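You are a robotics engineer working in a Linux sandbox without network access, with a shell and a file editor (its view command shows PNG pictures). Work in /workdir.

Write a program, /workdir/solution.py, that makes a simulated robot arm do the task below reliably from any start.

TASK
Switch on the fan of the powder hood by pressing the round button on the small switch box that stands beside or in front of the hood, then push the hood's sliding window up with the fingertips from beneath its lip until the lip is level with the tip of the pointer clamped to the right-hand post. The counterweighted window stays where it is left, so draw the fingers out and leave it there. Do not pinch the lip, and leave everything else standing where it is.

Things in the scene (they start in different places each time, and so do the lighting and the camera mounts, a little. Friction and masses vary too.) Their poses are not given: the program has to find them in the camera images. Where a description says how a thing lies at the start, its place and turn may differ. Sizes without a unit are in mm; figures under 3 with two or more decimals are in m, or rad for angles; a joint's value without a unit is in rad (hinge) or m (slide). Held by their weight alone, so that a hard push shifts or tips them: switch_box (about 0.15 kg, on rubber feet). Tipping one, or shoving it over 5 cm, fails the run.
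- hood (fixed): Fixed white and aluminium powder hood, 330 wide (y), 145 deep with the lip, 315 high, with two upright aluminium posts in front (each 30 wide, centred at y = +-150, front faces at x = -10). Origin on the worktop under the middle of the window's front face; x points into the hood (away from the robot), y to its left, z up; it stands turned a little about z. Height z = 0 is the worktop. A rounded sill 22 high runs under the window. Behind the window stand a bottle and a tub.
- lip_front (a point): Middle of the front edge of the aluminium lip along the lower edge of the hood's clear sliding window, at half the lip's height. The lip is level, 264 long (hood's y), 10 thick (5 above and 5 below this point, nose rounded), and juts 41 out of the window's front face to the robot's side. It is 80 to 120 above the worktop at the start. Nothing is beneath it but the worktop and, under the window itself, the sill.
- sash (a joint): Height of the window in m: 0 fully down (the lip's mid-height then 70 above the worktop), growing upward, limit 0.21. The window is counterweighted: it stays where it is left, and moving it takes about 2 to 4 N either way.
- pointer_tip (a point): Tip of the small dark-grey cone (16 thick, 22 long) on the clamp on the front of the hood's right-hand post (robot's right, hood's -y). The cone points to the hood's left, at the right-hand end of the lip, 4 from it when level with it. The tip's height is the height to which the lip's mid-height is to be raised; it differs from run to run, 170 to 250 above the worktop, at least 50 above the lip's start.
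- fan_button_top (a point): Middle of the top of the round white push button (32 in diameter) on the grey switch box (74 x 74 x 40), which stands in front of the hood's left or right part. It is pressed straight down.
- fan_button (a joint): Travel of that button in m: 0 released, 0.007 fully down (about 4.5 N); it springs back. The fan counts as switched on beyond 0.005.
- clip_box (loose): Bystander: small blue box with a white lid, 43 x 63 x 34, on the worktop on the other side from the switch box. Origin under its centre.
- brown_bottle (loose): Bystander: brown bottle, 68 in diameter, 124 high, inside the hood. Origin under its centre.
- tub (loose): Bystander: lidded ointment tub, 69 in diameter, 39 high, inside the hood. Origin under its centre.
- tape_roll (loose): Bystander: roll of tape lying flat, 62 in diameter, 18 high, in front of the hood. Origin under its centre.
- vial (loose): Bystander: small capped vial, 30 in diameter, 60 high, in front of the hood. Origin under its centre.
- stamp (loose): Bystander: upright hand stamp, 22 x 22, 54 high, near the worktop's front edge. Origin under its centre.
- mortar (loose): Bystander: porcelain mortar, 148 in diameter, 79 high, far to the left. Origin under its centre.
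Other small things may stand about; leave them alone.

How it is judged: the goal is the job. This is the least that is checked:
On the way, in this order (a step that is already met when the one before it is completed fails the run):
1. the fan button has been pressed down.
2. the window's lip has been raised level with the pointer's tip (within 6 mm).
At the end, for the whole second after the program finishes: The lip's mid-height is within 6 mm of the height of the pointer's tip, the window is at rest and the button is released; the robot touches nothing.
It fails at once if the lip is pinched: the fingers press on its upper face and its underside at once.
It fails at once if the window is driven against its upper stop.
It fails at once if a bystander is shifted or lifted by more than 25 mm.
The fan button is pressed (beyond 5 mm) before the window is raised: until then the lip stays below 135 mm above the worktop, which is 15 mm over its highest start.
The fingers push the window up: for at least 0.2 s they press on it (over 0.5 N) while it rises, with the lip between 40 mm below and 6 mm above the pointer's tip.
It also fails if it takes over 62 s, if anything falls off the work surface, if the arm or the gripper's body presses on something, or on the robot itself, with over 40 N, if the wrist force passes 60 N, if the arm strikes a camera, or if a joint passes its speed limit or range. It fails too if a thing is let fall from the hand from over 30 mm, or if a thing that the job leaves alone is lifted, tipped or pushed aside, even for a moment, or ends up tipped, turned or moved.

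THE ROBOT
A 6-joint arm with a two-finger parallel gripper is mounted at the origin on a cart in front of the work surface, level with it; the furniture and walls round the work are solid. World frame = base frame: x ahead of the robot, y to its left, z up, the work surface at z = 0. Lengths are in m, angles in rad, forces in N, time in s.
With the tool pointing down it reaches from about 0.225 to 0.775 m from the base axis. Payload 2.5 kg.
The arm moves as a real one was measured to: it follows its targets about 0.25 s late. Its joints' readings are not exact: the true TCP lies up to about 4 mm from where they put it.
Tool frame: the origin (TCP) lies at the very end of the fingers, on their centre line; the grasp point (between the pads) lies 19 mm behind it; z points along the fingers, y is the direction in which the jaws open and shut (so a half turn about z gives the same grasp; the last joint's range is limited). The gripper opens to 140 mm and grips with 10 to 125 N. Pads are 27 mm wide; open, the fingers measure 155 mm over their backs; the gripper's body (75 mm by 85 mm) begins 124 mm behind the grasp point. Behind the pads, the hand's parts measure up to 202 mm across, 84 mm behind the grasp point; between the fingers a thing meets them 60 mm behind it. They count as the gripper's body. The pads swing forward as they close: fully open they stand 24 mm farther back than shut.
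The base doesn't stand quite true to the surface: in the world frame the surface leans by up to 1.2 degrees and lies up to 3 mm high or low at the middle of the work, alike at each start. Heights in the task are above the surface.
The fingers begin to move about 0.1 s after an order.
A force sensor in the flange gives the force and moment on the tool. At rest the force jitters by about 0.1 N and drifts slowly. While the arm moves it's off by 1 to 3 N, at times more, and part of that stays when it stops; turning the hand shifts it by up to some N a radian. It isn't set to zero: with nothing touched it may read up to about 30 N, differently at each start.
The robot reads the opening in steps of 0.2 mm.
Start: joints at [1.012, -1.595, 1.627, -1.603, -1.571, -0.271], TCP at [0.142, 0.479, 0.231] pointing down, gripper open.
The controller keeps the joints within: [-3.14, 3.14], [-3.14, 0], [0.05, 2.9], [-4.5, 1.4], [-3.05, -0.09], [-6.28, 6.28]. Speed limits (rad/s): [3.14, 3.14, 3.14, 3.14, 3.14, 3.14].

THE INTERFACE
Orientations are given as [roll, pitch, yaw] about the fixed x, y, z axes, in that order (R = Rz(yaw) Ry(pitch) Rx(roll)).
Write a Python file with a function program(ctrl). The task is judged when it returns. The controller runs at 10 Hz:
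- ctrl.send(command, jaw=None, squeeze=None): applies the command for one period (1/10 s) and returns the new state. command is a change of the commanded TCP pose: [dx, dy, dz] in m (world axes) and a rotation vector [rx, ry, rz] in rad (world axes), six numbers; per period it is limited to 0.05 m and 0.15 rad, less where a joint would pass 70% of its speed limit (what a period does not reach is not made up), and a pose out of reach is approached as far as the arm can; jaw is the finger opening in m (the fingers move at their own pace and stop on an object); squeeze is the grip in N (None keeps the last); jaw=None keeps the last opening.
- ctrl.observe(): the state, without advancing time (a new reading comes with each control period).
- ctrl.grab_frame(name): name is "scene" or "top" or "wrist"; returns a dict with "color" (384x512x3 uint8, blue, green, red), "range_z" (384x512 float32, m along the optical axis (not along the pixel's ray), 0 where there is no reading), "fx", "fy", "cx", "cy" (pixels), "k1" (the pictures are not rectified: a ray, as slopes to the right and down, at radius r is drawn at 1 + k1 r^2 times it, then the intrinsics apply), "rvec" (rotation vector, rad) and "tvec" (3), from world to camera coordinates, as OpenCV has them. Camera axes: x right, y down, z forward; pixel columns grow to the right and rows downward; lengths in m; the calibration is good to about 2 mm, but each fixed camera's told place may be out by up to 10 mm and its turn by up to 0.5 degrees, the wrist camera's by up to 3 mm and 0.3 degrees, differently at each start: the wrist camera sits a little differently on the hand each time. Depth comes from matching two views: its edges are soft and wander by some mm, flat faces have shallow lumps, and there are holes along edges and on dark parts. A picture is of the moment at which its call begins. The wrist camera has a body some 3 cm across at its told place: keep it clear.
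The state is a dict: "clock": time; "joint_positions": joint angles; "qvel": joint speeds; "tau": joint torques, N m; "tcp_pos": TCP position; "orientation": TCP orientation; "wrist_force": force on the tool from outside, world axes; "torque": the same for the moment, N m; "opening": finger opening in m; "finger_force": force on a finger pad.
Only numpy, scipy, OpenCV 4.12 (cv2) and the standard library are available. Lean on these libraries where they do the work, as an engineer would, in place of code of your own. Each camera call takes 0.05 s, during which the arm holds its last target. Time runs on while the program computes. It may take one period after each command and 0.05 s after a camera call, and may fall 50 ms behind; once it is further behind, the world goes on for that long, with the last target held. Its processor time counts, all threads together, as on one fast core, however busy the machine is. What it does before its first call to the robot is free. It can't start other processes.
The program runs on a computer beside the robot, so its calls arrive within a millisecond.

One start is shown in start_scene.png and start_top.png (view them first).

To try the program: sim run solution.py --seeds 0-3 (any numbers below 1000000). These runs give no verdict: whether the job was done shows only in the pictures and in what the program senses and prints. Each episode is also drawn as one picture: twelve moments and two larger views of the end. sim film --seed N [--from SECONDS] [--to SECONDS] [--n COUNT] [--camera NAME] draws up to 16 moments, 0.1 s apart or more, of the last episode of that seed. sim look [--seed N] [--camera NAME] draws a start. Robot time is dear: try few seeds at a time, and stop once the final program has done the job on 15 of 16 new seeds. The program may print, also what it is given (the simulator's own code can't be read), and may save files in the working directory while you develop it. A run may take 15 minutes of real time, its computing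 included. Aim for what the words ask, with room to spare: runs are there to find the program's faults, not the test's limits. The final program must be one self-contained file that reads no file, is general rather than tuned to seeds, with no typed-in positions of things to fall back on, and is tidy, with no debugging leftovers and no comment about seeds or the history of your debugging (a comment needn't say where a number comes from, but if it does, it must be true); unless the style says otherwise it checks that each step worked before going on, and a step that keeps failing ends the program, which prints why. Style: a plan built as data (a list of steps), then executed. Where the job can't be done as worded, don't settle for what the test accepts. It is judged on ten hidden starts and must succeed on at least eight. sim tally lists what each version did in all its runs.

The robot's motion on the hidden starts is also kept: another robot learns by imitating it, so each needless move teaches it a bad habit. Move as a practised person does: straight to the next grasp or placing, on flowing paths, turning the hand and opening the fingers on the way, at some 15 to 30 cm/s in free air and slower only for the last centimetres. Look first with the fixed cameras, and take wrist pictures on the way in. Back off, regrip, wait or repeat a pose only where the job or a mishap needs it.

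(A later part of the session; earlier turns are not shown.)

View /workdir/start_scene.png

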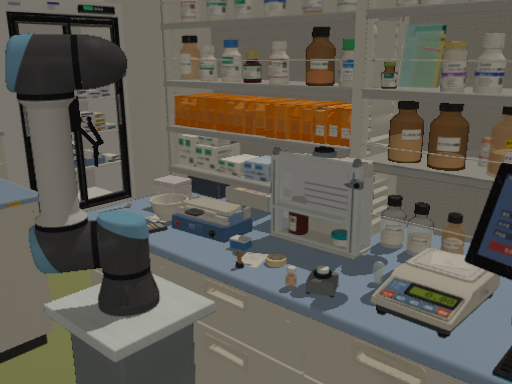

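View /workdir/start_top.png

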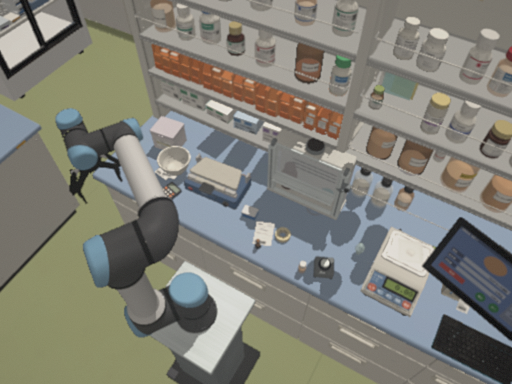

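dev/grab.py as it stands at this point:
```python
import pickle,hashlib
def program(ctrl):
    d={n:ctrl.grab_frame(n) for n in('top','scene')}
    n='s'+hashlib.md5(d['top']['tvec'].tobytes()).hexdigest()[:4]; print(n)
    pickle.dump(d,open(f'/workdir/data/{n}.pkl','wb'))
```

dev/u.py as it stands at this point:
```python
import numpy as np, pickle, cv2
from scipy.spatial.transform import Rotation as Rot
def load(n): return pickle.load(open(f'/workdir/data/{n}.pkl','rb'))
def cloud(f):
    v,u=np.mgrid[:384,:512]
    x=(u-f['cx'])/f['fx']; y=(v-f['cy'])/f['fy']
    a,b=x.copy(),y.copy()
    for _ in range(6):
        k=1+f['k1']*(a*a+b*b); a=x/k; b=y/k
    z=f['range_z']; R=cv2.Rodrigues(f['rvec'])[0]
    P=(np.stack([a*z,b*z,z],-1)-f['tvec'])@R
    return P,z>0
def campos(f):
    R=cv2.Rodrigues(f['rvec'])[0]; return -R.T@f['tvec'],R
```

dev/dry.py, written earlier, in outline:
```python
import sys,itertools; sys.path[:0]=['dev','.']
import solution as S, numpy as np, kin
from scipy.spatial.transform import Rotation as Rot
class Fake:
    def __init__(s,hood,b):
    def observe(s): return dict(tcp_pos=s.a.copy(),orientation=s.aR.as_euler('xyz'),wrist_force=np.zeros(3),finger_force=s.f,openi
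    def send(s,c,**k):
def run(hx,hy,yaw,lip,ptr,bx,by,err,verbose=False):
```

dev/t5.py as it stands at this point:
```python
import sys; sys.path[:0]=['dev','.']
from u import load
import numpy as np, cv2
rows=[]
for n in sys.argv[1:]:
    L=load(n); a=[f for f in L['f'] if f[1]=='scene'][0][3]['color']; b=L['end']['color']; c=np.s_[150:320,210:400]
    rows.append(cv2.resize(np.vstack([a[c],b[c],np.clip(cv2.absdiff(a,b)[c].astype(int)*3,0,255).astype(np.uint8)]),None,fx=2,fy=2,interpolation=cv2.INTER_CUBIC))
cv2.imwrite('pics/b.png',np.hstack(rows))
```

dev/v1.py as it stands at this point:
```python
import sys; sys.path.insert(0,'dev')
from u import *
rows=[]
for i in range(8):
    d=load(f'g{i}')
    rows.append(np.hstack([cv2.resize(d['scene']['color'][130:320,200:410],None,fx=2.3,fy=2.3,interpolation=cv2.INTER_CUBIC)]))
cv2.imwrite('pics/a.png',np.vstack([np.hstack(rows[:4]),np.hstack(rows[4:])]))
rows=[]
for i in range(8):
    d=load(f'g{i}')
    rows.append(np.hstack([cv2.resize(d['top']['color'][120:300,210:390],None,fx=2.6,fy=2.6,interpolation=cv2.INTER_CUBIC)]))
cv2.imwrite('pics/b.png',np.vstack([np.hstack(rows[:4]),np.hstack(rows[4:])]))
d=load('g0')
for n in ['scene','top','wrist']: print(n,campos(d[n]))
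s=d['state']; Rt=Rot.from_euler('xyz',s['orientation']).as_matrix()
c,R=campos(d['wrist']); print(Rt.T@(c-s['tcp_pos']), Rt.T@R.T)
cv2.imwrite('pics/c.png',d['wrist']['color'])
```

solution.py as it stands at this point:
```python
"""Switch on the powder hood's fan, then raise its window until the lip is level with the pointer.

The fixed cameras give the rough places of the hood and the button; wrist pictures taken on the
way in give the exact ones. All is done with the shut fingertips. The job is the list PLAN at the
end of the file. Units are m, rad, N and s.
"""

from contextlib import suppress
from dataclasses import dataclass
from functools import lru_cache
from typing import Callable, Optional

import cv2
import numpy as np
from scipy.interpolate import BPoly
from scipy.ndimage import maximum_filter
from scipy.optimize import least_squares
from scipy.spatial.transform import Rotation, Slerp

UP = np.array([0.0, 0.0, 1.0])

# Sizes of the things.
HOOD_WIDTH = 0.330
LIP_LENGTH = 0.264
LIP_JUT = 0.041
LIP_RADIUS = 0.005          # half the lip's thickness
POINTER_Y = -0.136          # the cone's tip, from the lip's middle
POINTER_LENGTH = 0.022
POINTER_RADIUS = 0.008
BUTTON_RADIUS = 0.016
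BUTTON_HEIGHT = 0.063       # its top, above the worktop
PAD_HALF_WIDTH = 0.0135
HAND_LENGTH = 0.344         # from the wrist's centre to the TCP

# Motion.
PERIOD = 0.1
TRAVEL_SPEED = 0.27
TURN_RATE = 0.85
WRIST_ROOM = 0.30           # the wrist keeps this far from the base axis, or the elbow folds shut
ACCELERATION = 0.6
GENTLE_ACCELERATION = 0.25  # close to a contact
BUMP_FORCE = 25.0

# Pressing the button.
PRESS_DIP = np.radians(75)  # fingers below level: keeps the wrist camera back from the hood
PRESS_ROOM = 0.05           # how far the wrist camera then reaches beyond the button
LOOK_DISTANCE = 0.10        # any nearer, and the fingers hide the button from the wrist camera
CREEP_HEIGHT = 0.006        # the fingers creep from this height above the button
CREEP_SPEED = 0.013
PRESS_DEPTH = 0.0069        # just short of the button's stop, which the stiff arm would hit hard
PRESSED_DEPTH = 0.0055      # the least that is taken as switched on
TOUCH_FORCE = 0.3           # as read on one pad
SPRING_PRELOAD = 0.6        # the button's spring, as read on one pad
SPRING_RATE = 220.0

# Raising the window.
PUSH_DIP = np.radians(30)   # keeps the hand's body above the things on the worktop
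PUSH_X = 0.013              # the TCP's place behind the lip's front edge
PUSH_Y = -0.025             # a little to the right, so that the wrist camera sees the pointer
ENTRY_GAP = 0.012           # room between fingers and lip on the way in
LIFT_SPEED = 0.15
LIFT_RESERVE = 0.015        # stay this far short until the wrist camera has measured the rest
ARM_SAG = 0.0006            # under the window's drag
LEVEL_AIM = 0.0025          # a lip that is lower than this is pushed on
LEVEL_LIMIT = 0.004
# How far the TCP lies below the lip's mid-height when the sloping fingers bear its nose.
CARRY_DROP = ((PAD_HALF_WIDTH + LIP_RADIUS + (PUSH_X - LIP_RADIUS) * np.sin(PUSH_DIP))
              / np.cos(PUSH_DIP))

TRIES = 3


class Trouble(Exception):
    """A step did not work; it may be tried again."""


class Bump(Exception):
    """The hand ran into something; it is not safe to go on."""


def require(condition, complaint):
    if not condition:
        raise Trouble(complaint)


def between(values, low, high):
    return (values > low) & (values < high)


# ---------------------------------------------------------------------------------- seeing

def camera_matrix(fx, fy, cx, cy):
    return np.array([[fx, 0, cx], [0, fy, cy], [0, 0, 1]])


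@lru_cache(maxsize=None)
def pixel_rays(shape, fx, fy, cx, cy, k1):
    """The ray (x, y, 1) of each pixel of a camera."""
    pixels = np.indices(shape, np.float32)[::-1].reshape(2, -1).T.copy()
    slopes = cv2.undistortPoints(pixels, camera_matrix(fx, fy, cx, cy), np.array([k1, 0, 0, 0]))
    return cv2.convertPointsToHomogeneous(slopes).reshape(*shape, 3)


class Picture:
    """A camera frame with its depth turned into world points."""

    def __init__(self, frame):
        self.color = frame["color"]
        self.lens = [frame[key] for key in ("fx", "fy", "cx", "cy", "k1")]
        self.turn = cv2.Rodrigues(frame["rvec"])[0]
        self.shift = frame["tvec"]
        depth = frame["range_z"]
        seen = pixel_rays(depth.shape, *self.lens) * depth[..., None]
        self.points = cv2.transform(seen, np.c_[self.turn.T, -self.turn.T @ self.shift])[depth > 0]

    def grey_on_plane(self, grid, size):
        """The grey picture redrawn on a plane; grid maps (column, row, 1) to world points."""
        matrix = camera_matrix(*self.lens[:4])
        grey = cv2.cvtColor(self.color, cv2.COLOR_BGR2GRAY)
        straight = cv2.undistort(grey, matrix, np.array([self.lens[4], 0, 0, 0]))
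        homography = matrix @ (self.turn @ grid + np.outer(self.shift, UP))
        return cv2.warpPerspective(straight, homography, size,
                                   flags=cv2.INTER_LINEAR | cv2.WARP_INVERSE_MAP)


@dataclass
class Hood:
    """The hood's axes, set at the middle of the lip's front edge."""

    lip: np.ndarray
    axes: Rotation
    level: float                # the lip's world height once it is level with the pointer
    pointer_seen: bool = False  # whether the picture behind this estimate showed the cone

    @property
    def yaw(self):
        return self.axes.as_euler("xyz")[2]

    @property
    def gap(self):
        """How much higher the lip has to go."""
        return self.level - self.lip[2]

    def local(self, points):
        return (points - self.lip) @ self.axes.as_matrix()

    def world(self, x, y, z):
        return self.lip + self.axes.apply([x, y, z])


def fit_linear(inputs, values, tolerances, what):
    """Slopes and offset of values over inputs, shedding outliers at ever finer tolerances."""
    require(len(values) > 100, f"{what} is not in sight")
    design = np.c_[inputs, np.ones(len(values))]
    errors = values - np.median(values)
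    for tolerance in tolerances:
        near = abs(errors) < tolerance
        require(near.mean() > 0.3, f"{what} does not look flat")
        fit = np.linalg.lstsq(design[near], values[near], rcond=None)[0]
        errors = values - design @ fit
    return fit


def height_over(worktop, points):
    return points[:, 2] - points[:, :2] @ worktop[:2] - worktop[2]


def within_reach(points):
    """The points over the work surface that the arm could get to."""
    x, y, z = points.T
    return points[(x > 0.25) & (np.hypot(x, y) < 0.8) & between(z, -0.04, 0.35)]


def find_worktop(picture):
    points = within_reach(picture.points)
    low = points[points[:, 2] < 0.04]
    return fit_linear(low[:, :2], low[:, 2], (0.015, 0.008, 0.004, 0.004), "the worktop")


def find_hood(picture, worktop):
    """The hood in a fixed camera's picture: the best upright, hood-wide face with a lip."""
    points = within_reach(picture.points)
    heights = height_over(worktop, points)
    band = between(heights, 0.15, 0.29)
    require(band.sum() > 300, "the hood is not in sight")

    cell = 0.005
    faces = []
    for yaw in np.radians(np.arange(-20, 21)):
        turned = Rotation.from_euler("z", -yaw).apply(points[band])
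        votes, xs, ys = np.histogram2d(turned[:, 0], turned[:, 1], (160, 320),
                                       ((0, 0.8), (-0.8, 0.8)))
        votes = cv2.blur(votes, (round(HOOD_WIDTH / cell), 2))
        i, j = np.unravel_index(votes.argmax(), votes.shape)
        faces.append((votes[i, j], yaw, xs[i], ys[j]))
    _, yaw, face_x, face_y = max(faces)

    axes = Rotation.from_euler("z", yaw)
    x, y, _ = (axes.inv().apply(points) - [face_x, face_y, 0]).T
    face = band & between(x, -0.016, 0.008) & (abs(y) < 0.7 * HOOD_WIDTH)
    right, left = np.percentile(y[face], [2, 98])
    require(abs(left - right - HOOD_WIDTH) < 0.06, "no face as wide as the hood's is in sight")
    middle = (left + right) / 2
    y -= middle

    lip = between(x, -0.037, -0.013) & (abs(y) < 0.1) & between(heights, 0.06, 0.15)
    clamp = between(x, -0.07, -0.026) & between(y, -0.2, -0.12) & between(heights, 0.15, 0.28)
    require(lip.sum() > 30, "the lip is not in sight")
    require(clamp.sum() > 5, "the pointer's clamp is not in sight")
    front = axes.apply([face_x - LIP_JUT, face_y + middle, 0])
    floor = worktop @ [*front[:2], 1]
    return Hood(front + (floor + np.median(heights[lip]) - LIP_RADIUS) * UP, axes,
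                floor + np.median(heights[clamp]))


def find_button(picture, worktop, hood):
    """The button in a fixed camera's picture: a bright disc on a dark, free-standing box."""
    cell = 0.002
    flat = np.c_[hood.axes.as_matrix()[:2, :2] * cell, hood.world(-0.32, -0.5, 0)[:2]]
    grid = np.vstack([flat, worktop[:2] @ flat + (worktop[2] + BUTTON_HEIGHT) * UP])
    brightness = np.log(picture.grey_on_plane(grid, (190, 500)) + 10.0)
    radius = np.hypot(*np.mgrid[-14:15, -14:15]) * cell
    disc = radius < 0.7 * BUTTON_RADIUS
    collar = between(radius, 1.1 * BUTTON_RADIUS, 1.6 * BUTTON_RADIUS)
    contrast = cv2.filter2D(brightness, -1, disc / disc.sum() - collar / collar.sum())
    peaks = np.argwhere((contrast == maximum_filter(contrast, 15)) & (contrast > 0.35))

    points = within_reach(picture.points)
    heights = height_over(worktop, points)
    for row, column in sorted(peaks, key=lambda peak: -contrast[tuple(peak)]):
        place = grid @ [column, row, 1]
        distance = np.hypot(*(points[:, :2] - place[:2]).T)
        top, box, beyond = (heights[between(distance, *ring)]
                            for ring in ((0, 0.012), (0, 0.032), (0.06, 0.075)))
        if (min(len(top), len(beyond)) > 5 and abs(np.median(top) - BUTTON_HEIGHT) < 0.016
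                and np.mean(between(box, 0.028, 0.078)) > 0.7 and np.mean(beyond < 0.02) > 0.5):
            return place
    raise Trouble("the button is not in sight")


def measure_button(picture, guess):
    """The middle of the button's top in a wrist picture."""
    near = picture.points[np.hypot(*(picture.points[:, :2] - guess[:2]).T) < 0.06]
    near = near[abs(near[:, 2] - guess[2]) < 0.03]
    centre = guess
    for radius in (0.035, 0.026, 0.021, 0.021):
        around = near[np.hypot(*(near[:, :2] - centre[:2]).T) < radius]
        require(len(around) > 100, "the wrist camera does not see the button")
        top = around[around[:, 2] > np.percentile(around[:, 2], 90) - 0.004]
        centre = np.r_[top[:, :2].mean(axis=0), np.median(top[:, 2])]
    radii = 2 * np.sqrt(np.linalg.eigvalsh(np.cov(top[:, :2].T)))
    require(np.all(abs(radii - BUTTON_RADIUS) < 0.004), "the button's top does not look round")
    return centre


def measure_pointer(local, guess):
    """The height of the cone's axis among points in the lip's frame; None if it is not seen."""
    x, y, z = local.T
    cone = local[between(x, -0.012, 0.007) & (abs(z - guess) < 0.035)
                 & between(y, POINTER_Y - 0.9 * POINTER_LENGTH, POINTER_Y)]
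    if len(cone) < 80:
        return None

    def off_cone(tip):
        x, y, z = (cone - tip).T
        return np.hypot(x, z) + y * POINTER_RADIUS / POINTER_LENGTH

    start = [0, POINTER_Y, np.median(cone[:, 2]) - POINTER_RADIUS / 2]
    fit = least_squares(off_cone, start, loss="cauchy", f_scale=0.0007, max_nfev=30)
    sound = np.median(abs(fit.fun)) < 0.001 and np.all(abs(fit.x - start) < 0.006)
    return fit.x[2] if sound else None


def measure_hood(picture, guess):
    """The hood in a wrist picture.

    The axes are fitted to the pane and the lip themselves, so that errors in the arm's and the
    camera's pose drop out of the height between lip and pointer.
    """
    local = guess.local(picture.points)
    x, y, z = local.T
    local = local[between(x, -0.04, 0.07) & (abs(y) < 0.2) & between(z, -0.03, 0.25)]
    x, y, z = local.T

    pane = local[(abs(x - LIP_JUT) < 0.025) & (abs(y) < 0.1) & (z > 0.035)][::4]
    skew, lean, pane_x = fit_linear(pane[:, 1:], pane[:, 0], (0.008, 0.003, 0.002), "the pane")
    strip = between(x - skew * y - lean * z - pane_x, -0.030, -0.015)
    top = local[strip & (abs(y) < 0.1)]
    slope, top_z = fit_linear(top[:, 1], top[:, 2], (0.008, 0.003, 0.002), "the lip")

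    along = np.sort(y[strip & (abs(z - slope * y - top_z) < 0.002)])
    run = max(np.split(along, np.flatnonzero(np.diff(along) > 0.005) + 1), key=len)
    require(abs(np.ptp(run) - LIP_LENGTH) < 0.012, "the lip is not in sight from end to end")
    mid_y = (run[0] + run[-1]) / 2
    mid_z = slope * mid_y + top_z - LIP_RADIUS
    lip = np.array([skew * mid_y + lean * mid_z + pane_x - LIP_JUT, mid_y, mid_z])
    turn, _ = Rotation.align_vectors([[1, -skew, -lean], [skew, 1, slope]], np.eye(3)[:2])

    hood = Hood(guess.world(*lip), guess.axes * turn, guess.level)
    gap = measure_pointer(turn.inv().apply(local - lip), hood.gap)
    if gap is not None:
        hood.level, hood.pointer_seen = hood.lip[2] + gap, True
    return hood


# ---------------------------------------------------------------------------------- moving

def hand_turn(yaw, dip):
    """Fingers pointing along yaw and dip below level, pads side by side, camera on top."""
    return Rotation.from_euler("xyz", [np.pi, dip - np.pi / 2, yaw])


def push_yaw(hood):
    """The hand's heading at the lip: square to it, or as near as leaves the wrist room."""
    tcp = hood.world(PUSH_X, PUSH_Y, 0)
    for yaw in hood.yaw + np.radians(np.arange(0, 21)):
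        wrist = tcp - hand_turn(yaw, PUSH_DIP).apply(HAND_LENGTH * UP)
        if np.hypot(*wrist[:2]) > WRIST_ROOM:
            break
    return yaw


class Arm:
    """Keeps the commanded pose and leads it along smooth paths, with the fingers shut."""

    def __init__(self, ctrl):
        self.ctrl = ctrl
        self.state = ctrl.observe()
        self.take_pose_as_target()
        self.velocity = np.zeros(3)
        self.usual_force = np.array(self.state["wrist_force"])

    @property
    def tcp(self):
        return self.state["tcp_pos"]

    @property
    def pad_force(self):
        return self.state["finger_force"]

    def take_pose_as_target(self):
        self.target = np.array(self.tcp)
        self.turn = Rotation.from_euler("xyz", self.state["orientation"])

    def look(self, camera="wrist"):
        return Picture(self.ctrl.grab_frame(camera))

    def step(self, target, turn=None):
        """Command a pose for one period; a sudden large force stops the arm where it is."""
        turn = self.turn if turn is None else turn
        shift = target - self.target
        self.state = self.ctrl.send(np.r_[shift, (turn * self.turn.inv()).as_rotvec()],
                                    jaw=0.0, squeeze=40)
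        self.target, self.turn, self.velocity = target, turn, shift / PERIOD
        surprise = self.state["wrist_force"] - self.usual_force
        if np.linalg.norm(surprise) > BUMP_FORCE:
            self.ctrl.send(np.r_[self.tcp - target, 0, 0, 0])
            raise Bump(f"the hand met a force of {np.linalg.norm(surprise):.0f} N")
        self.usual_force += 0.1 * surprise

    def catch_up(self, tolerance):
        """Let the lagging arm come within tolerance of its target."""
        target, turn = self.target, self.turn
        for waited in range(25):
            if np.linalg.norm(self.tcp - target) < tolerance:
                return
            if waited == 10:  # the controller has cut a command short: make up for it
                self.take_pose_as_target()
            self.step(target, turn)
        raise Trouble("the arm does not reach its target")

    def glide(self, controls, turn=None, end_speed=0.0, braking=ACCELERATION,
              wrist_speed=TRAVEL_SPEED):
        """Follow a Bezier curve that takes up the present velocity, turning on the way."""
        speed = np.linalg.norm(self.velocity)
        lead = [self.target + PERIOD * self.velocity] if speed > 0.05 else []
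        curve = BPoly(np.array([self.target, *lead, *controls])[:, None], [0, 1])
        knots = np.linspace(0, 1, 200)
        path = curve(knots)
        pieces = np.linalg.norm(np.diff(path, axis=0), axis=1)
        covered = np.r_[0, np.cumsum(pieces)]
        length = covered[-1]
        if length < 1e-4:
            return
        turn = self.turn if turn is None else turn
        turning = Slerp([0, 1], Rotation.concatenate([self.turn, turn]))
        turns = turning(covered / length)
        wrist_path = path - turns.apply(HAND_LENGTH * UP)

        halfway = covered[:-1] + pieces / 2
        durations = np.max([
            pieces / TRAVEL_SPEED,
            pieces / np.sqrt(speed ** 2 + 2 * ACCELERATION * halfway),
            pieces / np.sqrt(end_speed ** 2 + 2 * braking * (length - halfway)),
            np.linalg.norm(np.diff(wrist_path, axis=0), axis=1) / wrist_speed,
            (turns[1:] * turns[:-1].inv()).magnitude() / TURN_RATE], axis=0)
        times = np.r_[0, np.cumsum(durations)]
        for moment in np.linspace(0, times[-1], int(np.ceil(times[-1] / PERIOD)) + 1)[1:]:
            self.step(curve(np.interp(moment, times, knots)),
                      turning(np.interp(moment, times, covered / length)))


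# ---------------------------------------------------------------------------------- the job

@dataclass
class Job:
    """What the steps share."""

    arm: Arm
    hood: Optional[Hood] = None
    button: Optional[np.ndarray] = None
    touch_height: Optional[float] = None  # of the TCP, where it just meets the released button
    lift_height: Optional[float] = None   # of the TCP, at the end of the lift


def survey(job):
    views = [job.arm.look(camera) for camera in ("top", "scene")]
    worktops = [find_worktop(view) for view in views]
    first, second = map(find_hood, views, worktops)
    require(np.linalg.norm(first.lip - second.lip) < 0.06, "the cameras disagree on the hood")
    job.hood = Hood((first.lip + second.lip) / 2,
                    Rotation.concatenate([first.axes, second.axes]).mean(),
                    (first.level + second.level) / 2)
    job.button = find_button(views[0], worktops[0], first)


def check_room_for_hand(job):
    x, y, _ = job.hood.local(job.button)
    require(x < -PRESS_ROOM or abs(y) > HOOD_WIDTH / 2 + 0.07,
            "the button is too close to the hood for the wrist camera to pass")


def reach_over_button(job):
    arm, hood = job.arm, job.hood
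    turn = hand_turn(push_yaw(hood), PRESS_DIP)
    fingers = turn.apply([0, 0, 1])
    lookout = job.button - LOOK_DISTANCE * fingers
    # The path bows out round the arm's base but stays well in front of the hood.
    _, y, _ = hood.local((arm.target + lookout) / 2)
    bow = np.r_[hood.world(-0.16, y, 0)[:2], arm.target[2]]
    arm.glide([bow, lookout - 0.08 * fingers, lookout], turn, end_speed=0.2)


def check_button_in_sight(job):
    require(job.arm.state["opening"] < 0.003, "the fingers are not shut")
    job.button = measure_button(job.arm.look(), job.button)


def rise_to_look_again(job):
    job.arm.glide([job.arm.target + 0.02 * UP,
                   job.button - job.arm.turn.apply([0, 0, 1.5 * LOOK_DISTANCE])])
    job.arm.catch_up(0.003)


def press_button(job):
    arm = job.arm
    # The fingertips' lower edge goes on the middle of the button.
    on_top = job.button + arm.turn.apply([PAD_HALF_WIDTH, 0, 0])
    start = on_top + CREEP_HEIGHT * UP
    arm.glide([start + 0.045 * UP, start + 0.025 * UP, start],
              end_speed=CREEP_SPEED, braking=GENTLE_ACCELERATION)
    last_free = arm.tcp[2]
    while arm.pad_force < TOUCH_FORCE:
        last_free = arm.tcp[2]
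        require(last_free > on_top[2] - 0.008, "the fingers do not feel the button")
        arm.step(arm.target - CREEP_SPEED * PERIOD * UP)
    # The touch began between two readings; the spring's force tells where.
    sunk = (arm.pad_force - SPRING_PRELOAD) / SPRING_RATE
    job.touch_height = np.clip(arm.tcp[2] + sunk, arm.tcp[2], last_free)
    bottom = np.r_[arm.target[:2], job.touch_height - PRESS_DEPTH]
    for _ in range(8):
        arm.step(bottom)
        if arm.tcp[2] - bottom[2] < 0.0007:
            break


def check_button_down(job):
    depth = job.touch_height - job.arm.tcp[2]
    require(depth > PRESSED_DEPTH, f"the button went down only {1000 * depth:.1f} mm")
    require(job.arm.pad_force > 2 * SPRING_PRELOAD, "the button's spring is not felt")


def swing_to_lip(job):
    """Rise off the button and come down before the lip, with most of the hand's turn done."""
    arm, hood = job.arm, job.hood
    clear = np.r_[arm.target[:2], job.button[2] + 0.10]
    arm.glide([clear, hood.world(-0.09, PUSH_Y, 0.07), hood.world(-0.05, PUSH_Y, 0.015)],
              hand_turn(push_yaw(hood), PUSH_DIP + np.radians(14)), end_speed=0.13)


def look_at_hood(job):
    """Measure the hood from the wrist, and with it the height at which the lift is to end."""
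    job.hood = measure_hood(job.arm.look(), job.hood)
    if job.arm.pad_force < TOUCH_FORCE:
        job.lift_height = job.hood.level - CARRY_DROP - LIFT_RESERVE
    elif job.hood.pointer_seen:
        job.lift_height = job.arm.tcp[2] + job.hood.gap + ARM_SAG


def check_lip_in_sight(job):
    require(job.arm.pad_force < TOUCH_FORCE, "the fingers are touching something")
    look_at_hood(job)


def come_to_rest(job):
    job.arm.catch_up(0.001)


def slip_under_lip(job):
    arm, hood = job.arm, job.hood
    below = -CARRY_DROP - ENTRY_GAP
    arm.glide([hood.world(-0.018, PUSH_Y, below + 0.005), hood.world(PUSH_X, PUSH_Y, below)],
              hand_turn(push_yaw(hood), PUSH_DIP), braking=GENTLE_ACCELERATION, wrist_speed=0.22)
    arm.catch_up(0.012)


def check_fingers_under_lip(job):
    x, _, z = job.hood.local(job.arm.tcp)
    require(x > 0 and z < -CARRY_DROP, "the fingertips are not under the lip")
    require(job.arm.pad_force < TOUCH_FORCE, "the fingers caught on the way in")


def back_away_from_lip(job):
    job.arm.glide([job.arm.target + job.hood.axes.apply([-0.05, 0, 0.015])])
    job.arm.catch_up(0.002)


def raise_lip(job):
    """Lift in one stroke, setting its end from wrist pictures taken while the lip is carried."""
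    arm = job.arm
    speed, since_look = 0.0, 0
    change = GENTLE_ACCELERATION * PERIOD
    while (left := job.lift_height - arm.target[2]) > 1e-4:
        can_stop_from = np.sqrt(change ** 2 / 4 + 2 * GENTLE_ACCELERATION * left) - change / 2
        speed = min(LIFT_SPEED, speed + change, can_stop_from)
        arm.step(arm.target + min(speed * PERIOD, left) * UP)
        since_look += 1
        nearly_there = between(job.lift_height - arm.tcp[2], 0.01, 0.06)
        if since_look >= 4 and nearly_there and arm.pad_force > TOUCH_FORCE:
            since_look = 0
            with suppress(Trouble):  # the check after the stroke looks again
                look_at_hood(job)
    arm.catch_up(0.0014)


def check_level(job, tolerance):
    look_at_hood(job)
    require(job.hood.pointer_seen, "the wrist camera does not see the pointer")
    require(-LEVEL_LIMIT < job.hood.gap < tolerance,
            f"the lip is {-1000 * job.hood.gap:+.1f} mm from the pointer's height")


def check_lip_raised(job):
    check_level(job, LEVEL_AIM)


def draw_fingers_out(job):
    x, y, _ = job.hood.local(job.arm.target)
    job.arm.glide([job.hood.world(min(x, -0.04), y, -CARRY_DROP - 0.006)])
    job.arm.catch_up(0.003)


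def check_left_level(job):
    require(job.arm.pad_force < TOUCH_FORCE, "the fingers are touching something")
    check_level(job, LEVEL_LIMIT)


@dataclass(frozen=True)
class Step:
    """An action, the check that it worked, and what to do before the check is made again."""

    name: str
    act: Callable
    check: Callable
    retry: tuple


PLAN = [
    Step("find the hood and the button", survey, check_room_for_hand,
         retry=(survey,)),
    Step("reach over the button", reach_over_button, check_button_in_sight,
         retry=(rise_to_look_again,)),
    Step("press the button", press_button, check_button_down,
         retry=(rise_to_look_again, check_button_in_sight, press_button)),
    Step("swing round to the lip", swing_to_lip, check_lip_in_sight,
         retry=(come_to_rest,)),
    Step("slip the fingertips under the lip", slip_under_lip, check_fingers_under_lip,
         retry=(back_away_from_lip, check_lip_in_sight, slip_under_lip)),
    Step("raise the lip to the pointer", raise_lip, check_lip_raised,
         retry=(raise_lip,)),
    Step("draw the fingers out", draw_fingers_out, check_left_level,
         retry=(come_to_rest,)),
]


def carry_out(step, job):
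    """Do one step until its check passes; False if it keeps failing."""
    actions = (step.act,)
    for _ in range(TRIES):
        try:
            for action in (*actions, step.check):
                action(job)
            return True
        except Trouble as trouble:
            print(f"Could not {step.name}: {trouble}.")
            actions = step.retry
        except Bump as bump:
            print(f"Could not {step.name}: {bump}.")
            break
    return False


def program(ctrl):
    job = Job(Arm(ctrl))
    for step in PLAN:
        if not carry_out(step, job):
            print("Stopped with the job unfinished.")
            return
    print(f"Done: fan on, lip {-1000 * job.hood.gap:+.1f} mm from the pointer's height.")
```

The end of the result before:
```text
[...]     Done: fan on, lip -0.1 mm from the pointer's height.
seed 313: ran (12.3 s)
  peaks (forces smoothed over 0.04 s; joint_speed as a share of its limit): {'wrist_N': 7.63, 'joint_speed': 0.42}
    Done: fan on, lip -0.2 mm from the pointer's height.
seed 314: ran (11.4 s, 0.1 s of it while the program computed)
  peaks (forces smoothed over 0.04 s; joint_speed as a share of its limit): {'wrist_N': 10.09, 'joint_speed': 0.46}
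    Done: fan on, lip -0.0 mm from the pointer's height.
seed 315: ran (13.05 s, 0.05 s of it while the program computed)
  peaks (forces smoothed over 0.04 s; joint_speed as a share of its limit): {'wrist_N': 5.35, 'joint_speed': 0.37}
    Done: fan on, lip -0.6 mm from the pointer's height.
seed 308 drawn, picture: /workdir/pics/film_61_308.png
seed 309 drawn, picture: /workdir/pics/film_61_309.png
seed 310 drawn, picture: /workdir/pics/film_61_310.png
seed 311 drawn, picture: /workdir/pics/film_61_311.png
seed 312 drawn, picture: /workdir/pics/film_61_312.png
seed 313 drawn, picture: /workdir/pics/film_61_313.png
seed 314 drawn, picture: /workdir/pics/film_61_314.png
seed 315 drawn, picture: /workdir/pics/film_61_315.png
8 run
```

```bash
cd /workdir; sim run dev/grab.py --seeds 304 | tail -2; n=$(basename $(ls -t data/s*.pkl | head -1) .pkl); cat > dev/t7.py <<'E'
import sys; sys.path[:0]=['dev','.']
from u import load
import solution as S, numpy as np, cv2
np.set_printoptions(precision=3,suppress=True)
d=load(sys.argv[1]); p=S.Picture(d['top']); w=S.find_worktop(p); h=S.find_hood(p,w); b=S.find_button(p,w,h); q=S.Picture(d['scene']); g=S.find_hood(q,S.find_worktop(q))
print(h,h.yaw,g,g.yaw,b,h.local(b),g.local(b))
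cv2.imwrite('pics/a.png',np.hstack([cv2.resize(d['top']['color'][120:300,210:390],None,fx=4,fy=4,interpolation=2),cv2.resize(d['scene']['color'][140:320,210:410],None,fx=4,fy=4,interpolation=2)]))
E
python3 dev/t7.py $n
```

View /workdir/pics/a.png

```text
    sf5eb
1 run
Hood(lip=array([ 0.508, -0.118,  0.088]), axes=Rotation.from_matrix(array([[ 0.998, -0.07 ,  0.   ],
                            [ 0.07 ,  0.998,  0.   ],
                            [ 0.   ,  0.   ,  1.   ]])), level=np.float64(0.1947825796672228), pointer_seen=False) 0.06981317007977318 Hood(lip=array([ 0.509, -0.137,  0.085]), axes=Rotation.from_matrix(array([[ 0.999, -0.035,  0.   ],
                            [ 0.035,  0.999,  0.   ],
                            [ 0.   ,  0.   ,  1.   ]])), level=np.float64(0.18939969157725103), pointer_seen=False) 0.03490658503988659 [ 0.48  -0.337  0.072] [-0.044 -0.216 -0.016] [-0.036 -0.199 -0.013]
```

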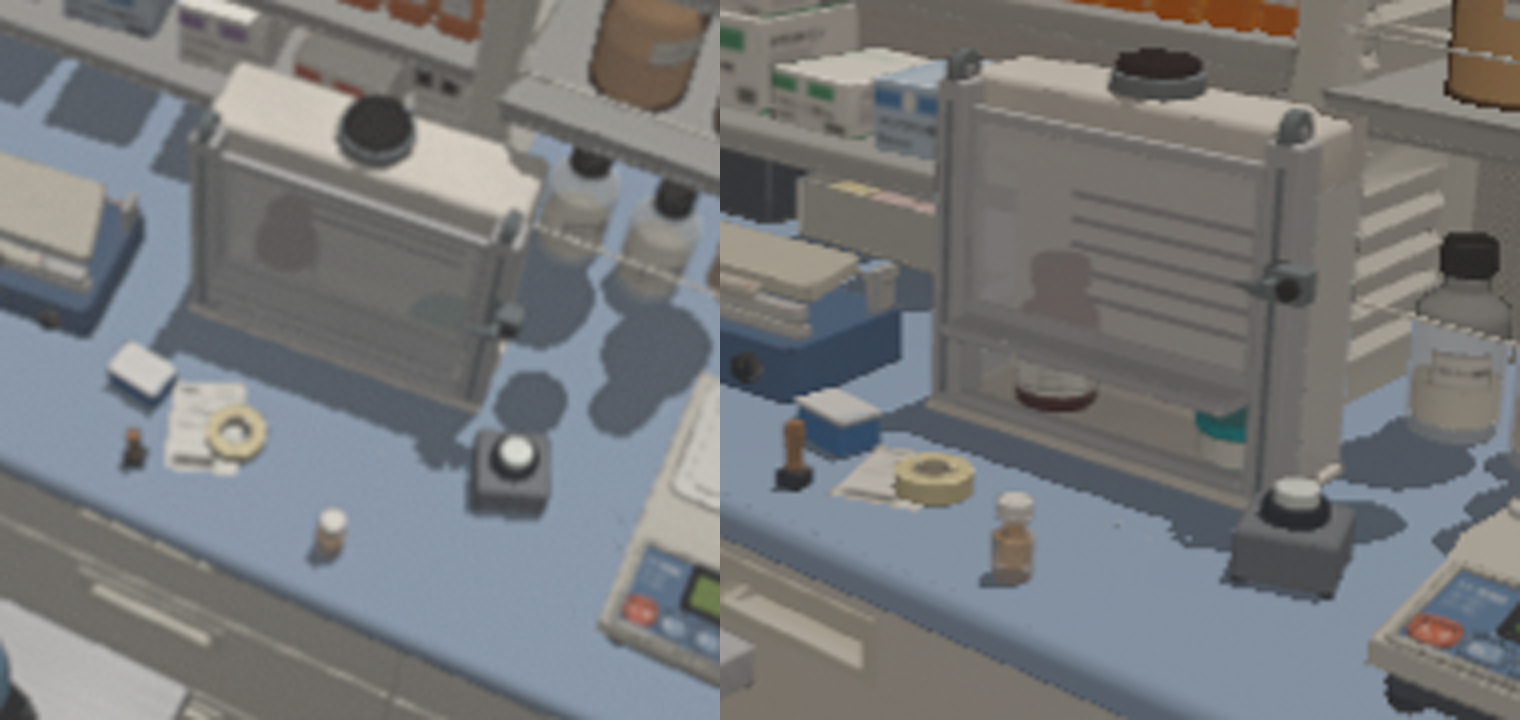

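```bash
cd /workdir; cat > dev/dry2.py <<'E'
import sys; sys.path[:0]=['dev','.']
from dry import *
for a in [(.549,-.125,.05,.082,.19,-.085,-.216),(.549,-.125,.05,.12,.25,-.076,-.19),(.549,-.125,-.1,.08,.25,-.076,-.216),(.6,-.2,0,.12,.25,-.076,-.17),(.6,-.2,0,.12,.25,-.076,.17),(.545,-.07,-.08,.08,.17,-.15,-.25)]:
    for e in (0,.008): run(*a,np.array([e,0,0]))
E
python3 dev/dry2.py
```

```text
cam 0.024 hand 0.028 low 0.091 [ 0.549 -0.125  0.05   0.082 -0.085 -0.216] T 10.8 q3 2.72 q4 -3.42 q5 -0.53 qv 0.51 gap 0.0114 press 0.0029 err 0.0001 zmin 0.047
cam 0.024 hand 0.027 low 0.113 [ 0.549 -0.125  0.05   0.082 -0.085 -0.216] T 10.8 q3 2.72 q4 -3.42 q5 -0.53 qv 0.49 gap 0.0108 press 0.0029 err 0.0001 zmin 0.047
cam 0.017 hand 0.019 low 0.128 [ 0.549 -0.125  0.05   0.12  -0.076 -0.19 ] T 10.9 q3 2.69 q4 -3.20 q5 -0.53 qv 0.48 gap 0.0114 press 0.0029 err 0.0002 zmin 0.060
cam 0.017 hand 0.018 low 0.147 [ 0.549 -0.125  0.05   0.12  -0.076 -0.19 ] T 10.8 q3 2.69 q4 -3.20 q5 -0.53 qv 0.48 gap 0.0108 press 0.0029 err 0.0002 zmin 0.060
cam 0.021 hand 0.027 low 0.089 [ 0.549 -0.125 -0.1    0.08  -0.076 -0.216] T 11.1 q3 2.73 q4 -3.35 q5 -0.52 qv 0.50 gap 0.0114 press 0.0029 err 0.0001 zmin 0.045
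cam 0.022 hand 0.026 low 0.111 [ 0.549 -0.125 -0.1    0.08  -0.076 -0.216] T 11.1 q3 2.73 q4 -3.35 q5 -0.52 qv 0.48 gap 0.0103 press 0.0029 err 0.0001 zmin 0.046
cam 0.016 hand 0.017 low 0.128 [ 0.6   -0.2    0.     0.12  -0.076 -0.17 ] T 11.0 q3 2.53 q4 -3.53 q5 -0.62 qv 0.45 gap 0.0114 press 0.0029 err 0.0002 zmin 0.060
cam 0.016 hand 0.017 low 0.147 [ 0.6   -0.2    0.     0.12  -0.076 -0.17 ] T 11.0 q3 2.53 q4 -3.53 q5 -0.62 qv 0.43 gap 0.0109 press 0.0029 err 0.0002 zmin 0.060
cam 0.019 hand 0.038 low 0.128 [ 0.6   -0.2    0.     0.12  -0.076  0.17 ] T 10.1 q3 2.53 q4 -3.53 q5 -0.62 qv 0.45 gap 0.0114 press 0.0029 err 0.0002 zmin 0.060
cam 0.019 hand 0.038 low 0.146 [ 0.6   -0.2    0.     0.12  -0.076  0.17 ] T 10.2 q3 2.53 q4 -3.53 q5 -0.62 qv 0.43 gap 0.0108 press 0.0029 err 0.0002 zmin 0.060
cam 0.078 hand 0.066 low 0.089 [ 0.545 -0.07  -0.08   0.08  -0.15  -0.25 ] T 10.5 q3 2.77 q4 -3.29 q5 -0.52 qv 0.59 gap 0.0113 press 0.0029 err 0.0002 zmin 0.046
cam 0.078 hand 0.062 low 0.100 [ 0.545 -0.07  -0.08   0.08  -0.15  -0.25 ] T 10.5 q3 2.77 q4 -3.29 q5 -0.52 qv 0.59 gap 0.0098 press 0.0029 err 0.0002 zmin 0.046
```

```bash
cd /workdir; python3 - <<'E'
s=open('solution.py').read()
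a="PRESS_ROOM = 0.05           # how far the wrist camera then reaches beyond the button"
assert a in s
s=s.replace(a,"PRESS_ROOM = 0.035          # with the button this far before the lip, hand and camera clear it")
s=s.replace("with the button this far before the lip, hand and camera clear it","a button this far before the lip leaves room for hand and camera")
open('solution.py','w').write(s)
E
awk 'length>100' solution.py; sim run solution.py --seeds 304; python3 - <<'E'
import cv2,glob,numpy as np
fs=[sorted(glob.glob(f'pics/film_*_{s}.png'))[-1] for s in range(300,316)]
I=[cv2.imread(f) for f in fs]
W=[cv2.resize(i[675:,:600],(480,360),interpolation=cv2.INTER_AREA) for i in I]
cv2.imwrite('pics/a.png',np.vstack([np.hstack(W[k:k+4]) for k in range(0,16,4)]))
T=[cv2.resize(np.vstack([i[95:190,130:235],i[545:640,1030:1135]]),None,fx=2.3,fy=2.3,interpolation=2) for i in I]
cv2.imwrite('pics/b.png',np.vstack([np.hstack(T[:8]),np.hstack(T[8:])]))
cv2.imwrite('pics/c.png',I[4])
E
sim tally
```

View /workdir/pics/a.png

View /workdir/pics/b.png

View /workdir/pics/c.png

```text
seed 304: ran (12.58 s, 0.08 s of it while the program computed)
  peaks (forces smoothed over 0.04 s; joint_speed as a share of its limit): {'wrist_N': 7.28, 'joint_speed': 0.48}
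  printed:
    Done: fan on, lip -0.7 mm from the pointer's height.
seed 304 drawn, picture: /workdir/pics/film_63_304.png
1 run
version 1, dev/grab.py: 8 runs, on seeds 0-7; peak wrist force 0 N, highest fall 0 mm, largest shift of a thing to be left alone 0 mm
version 2, dev/explore.py: 2 runs, on seeds 0-1; peak wrist force 43 N, highest fall 0 mm, largest shift of a thing to be left alone 0 mm
version 3, dev/logged.py: 9 runs, on seeds 2-5,100,109-111,118; peak wrist force 9 N, highest fall 0 mm, largest shift of a thing to be left alone 0 mm
version 4, dev/grab.py: 25 runs, on seeds 100-123,304; peak wrist force 0 N, highest fall 0 mm, largest shift of a thing to be left alone 0 mm
version 5, dev/inject.py: 1 runs, on seeds 7; peak wrist force 6 N, highest fall 0 mm, largest shift of a thing to be left alone 0 mm
version 6, dev/inject.py: 1 runs, on seeds 7; peak wrist force 6 N, highest fall 0 mm, largest shift of a thing to be left alone 0 mm
version 7, solution.py: 16 runs, on seeds 300-315; peak wrist force 10 N, highest fall 0 mm, largest shift of a thing to be left alone 0 mm
version 8, solution.py as it stands: 1 runs, on seeds 304; peak wrist force 7 N, highest fall 0 mm, largest shift of a thing to be left alone 0 mm
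```

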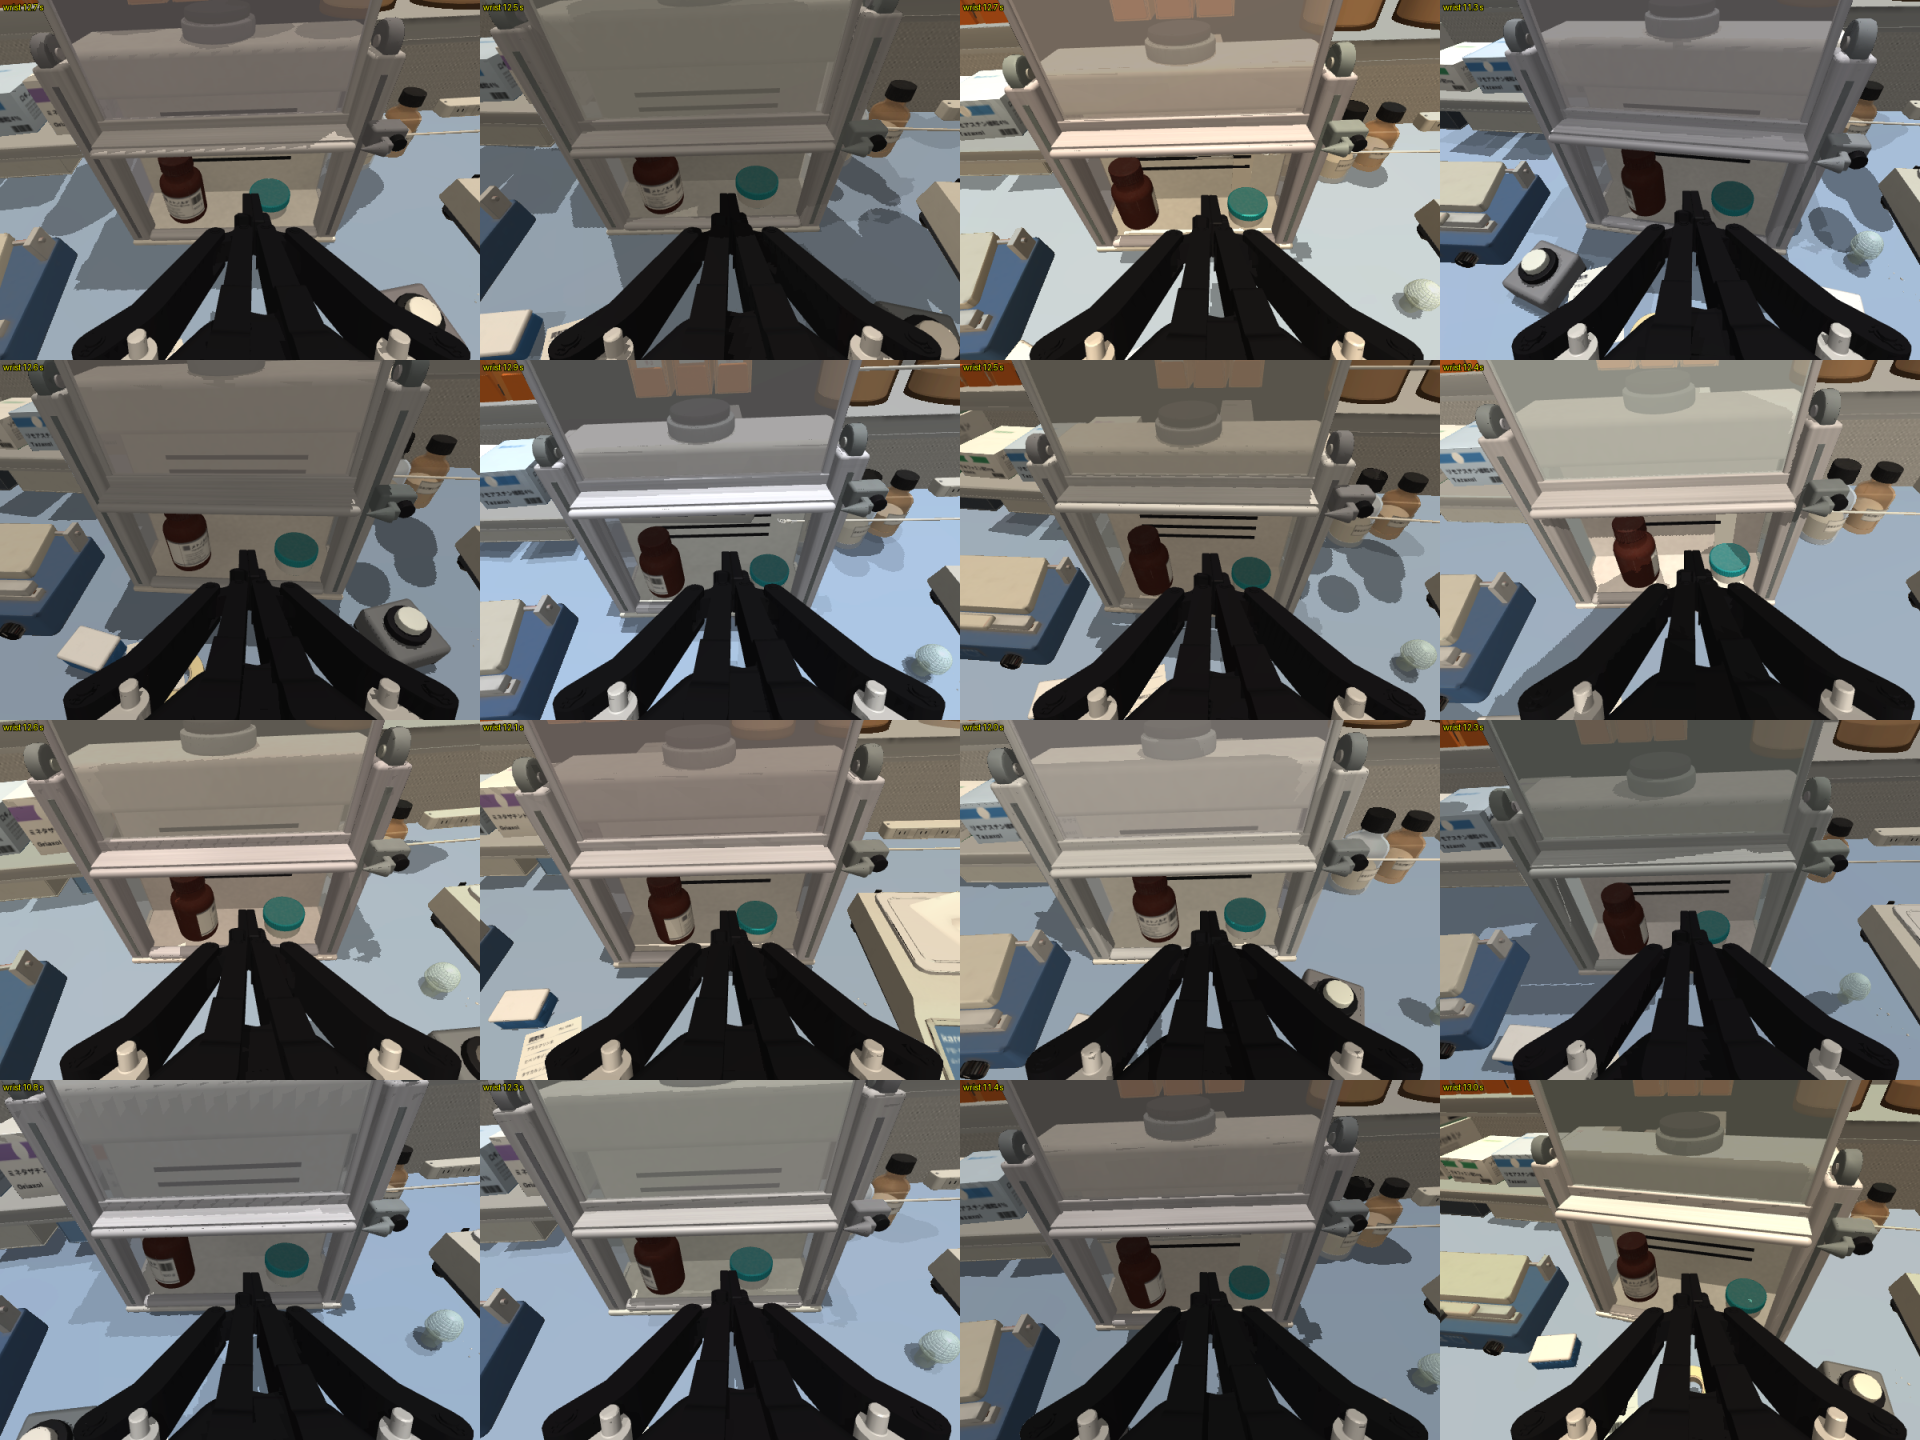

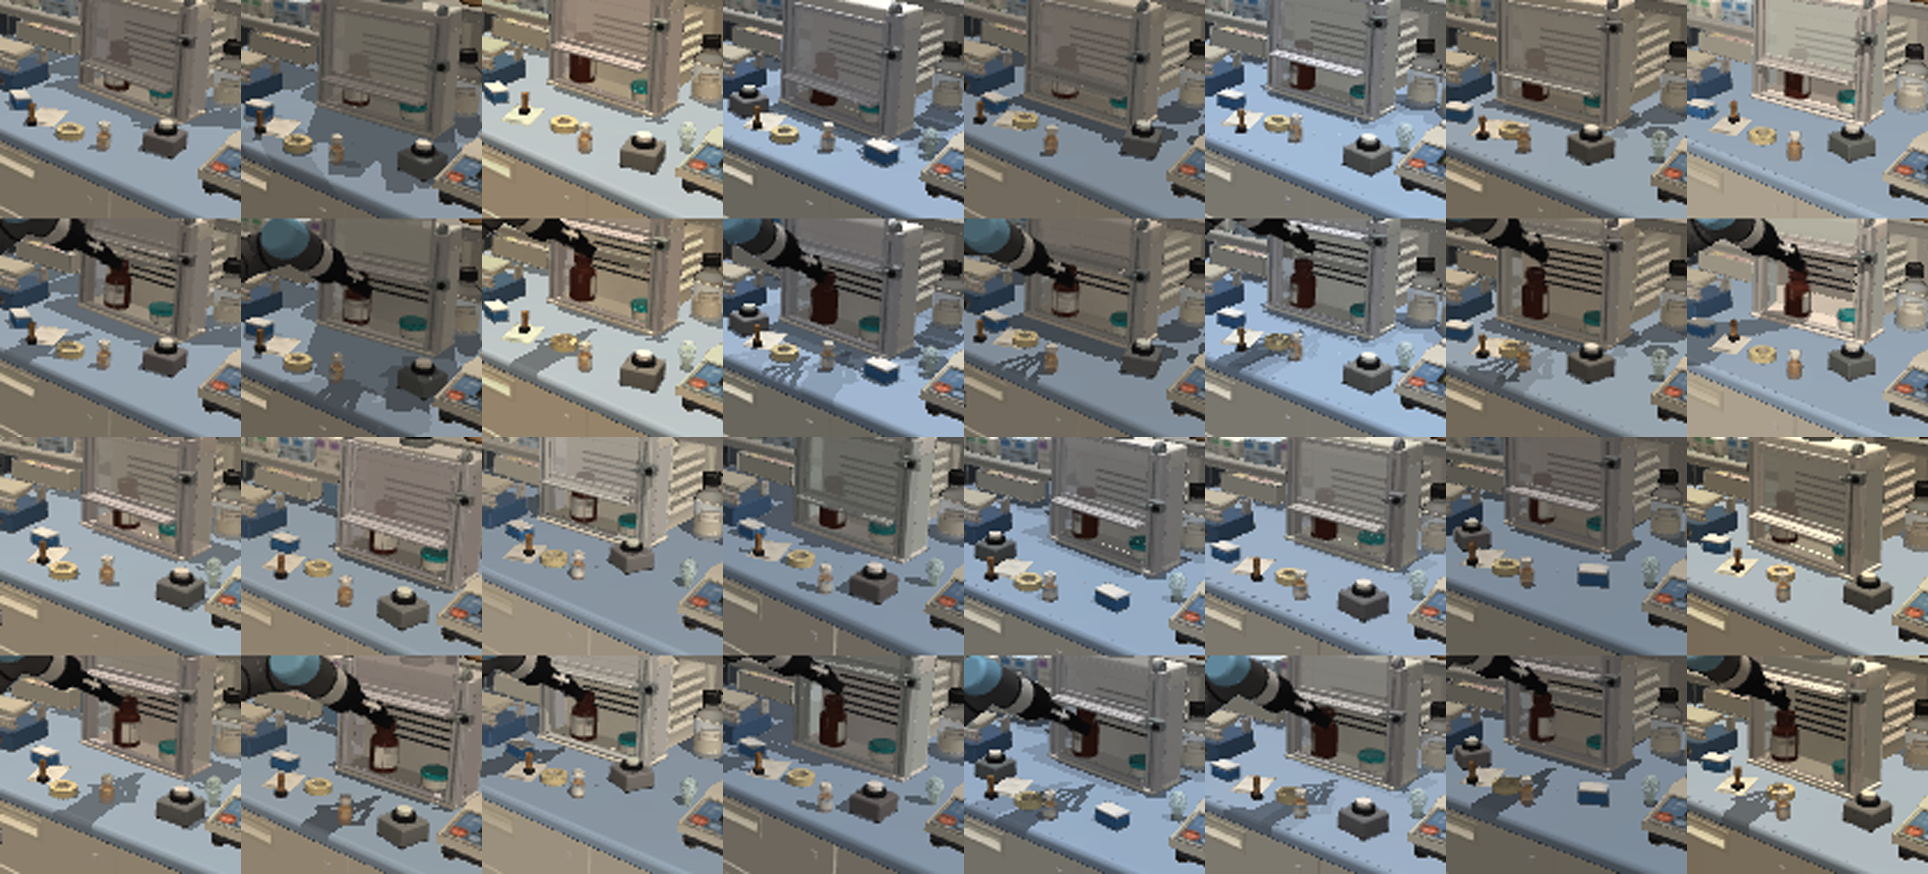

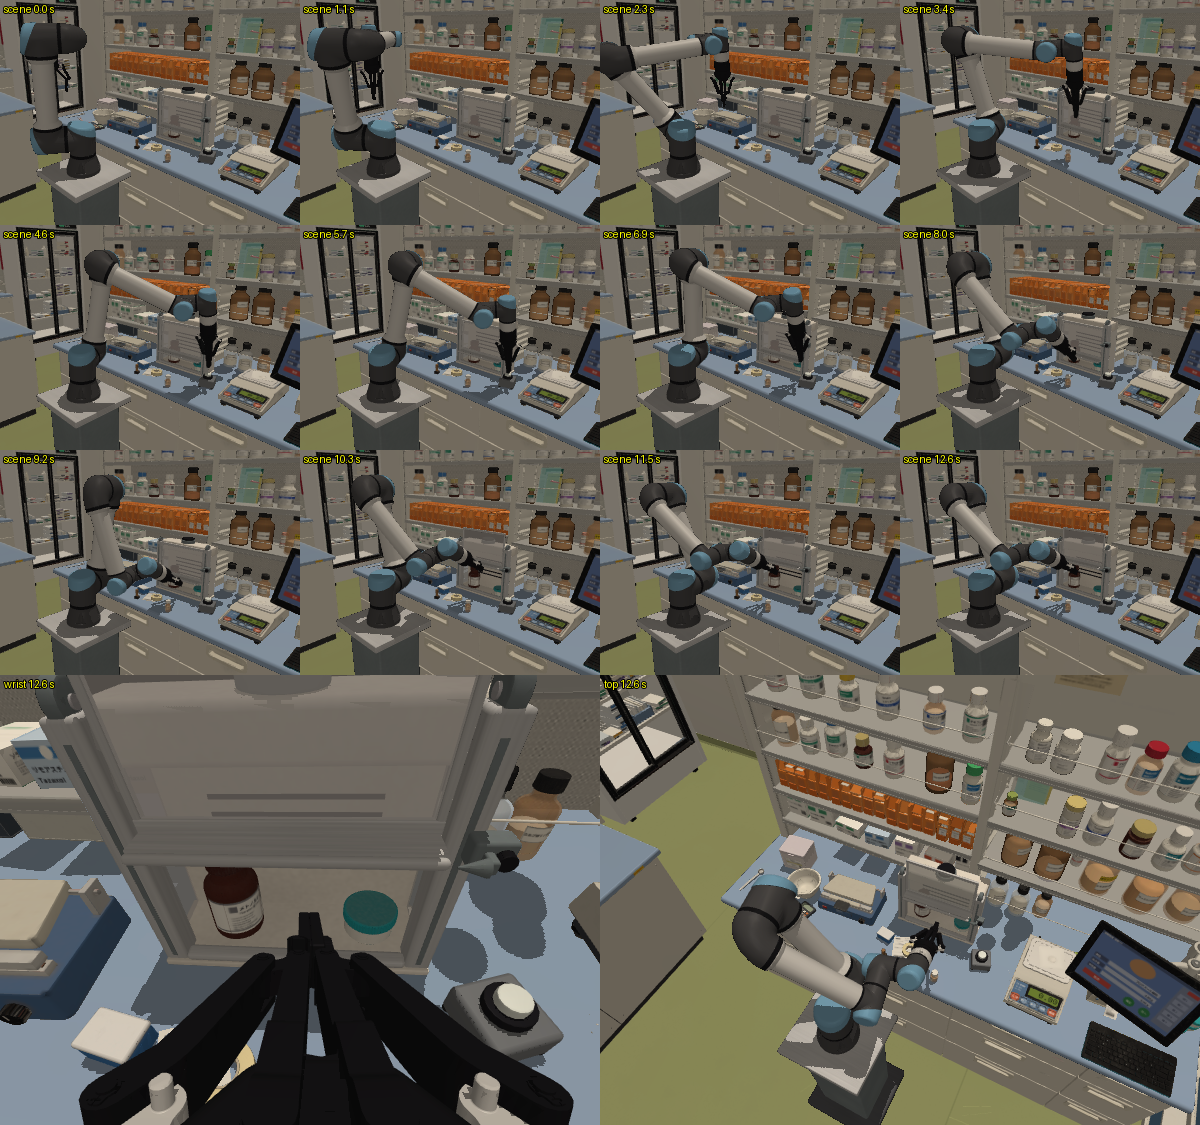

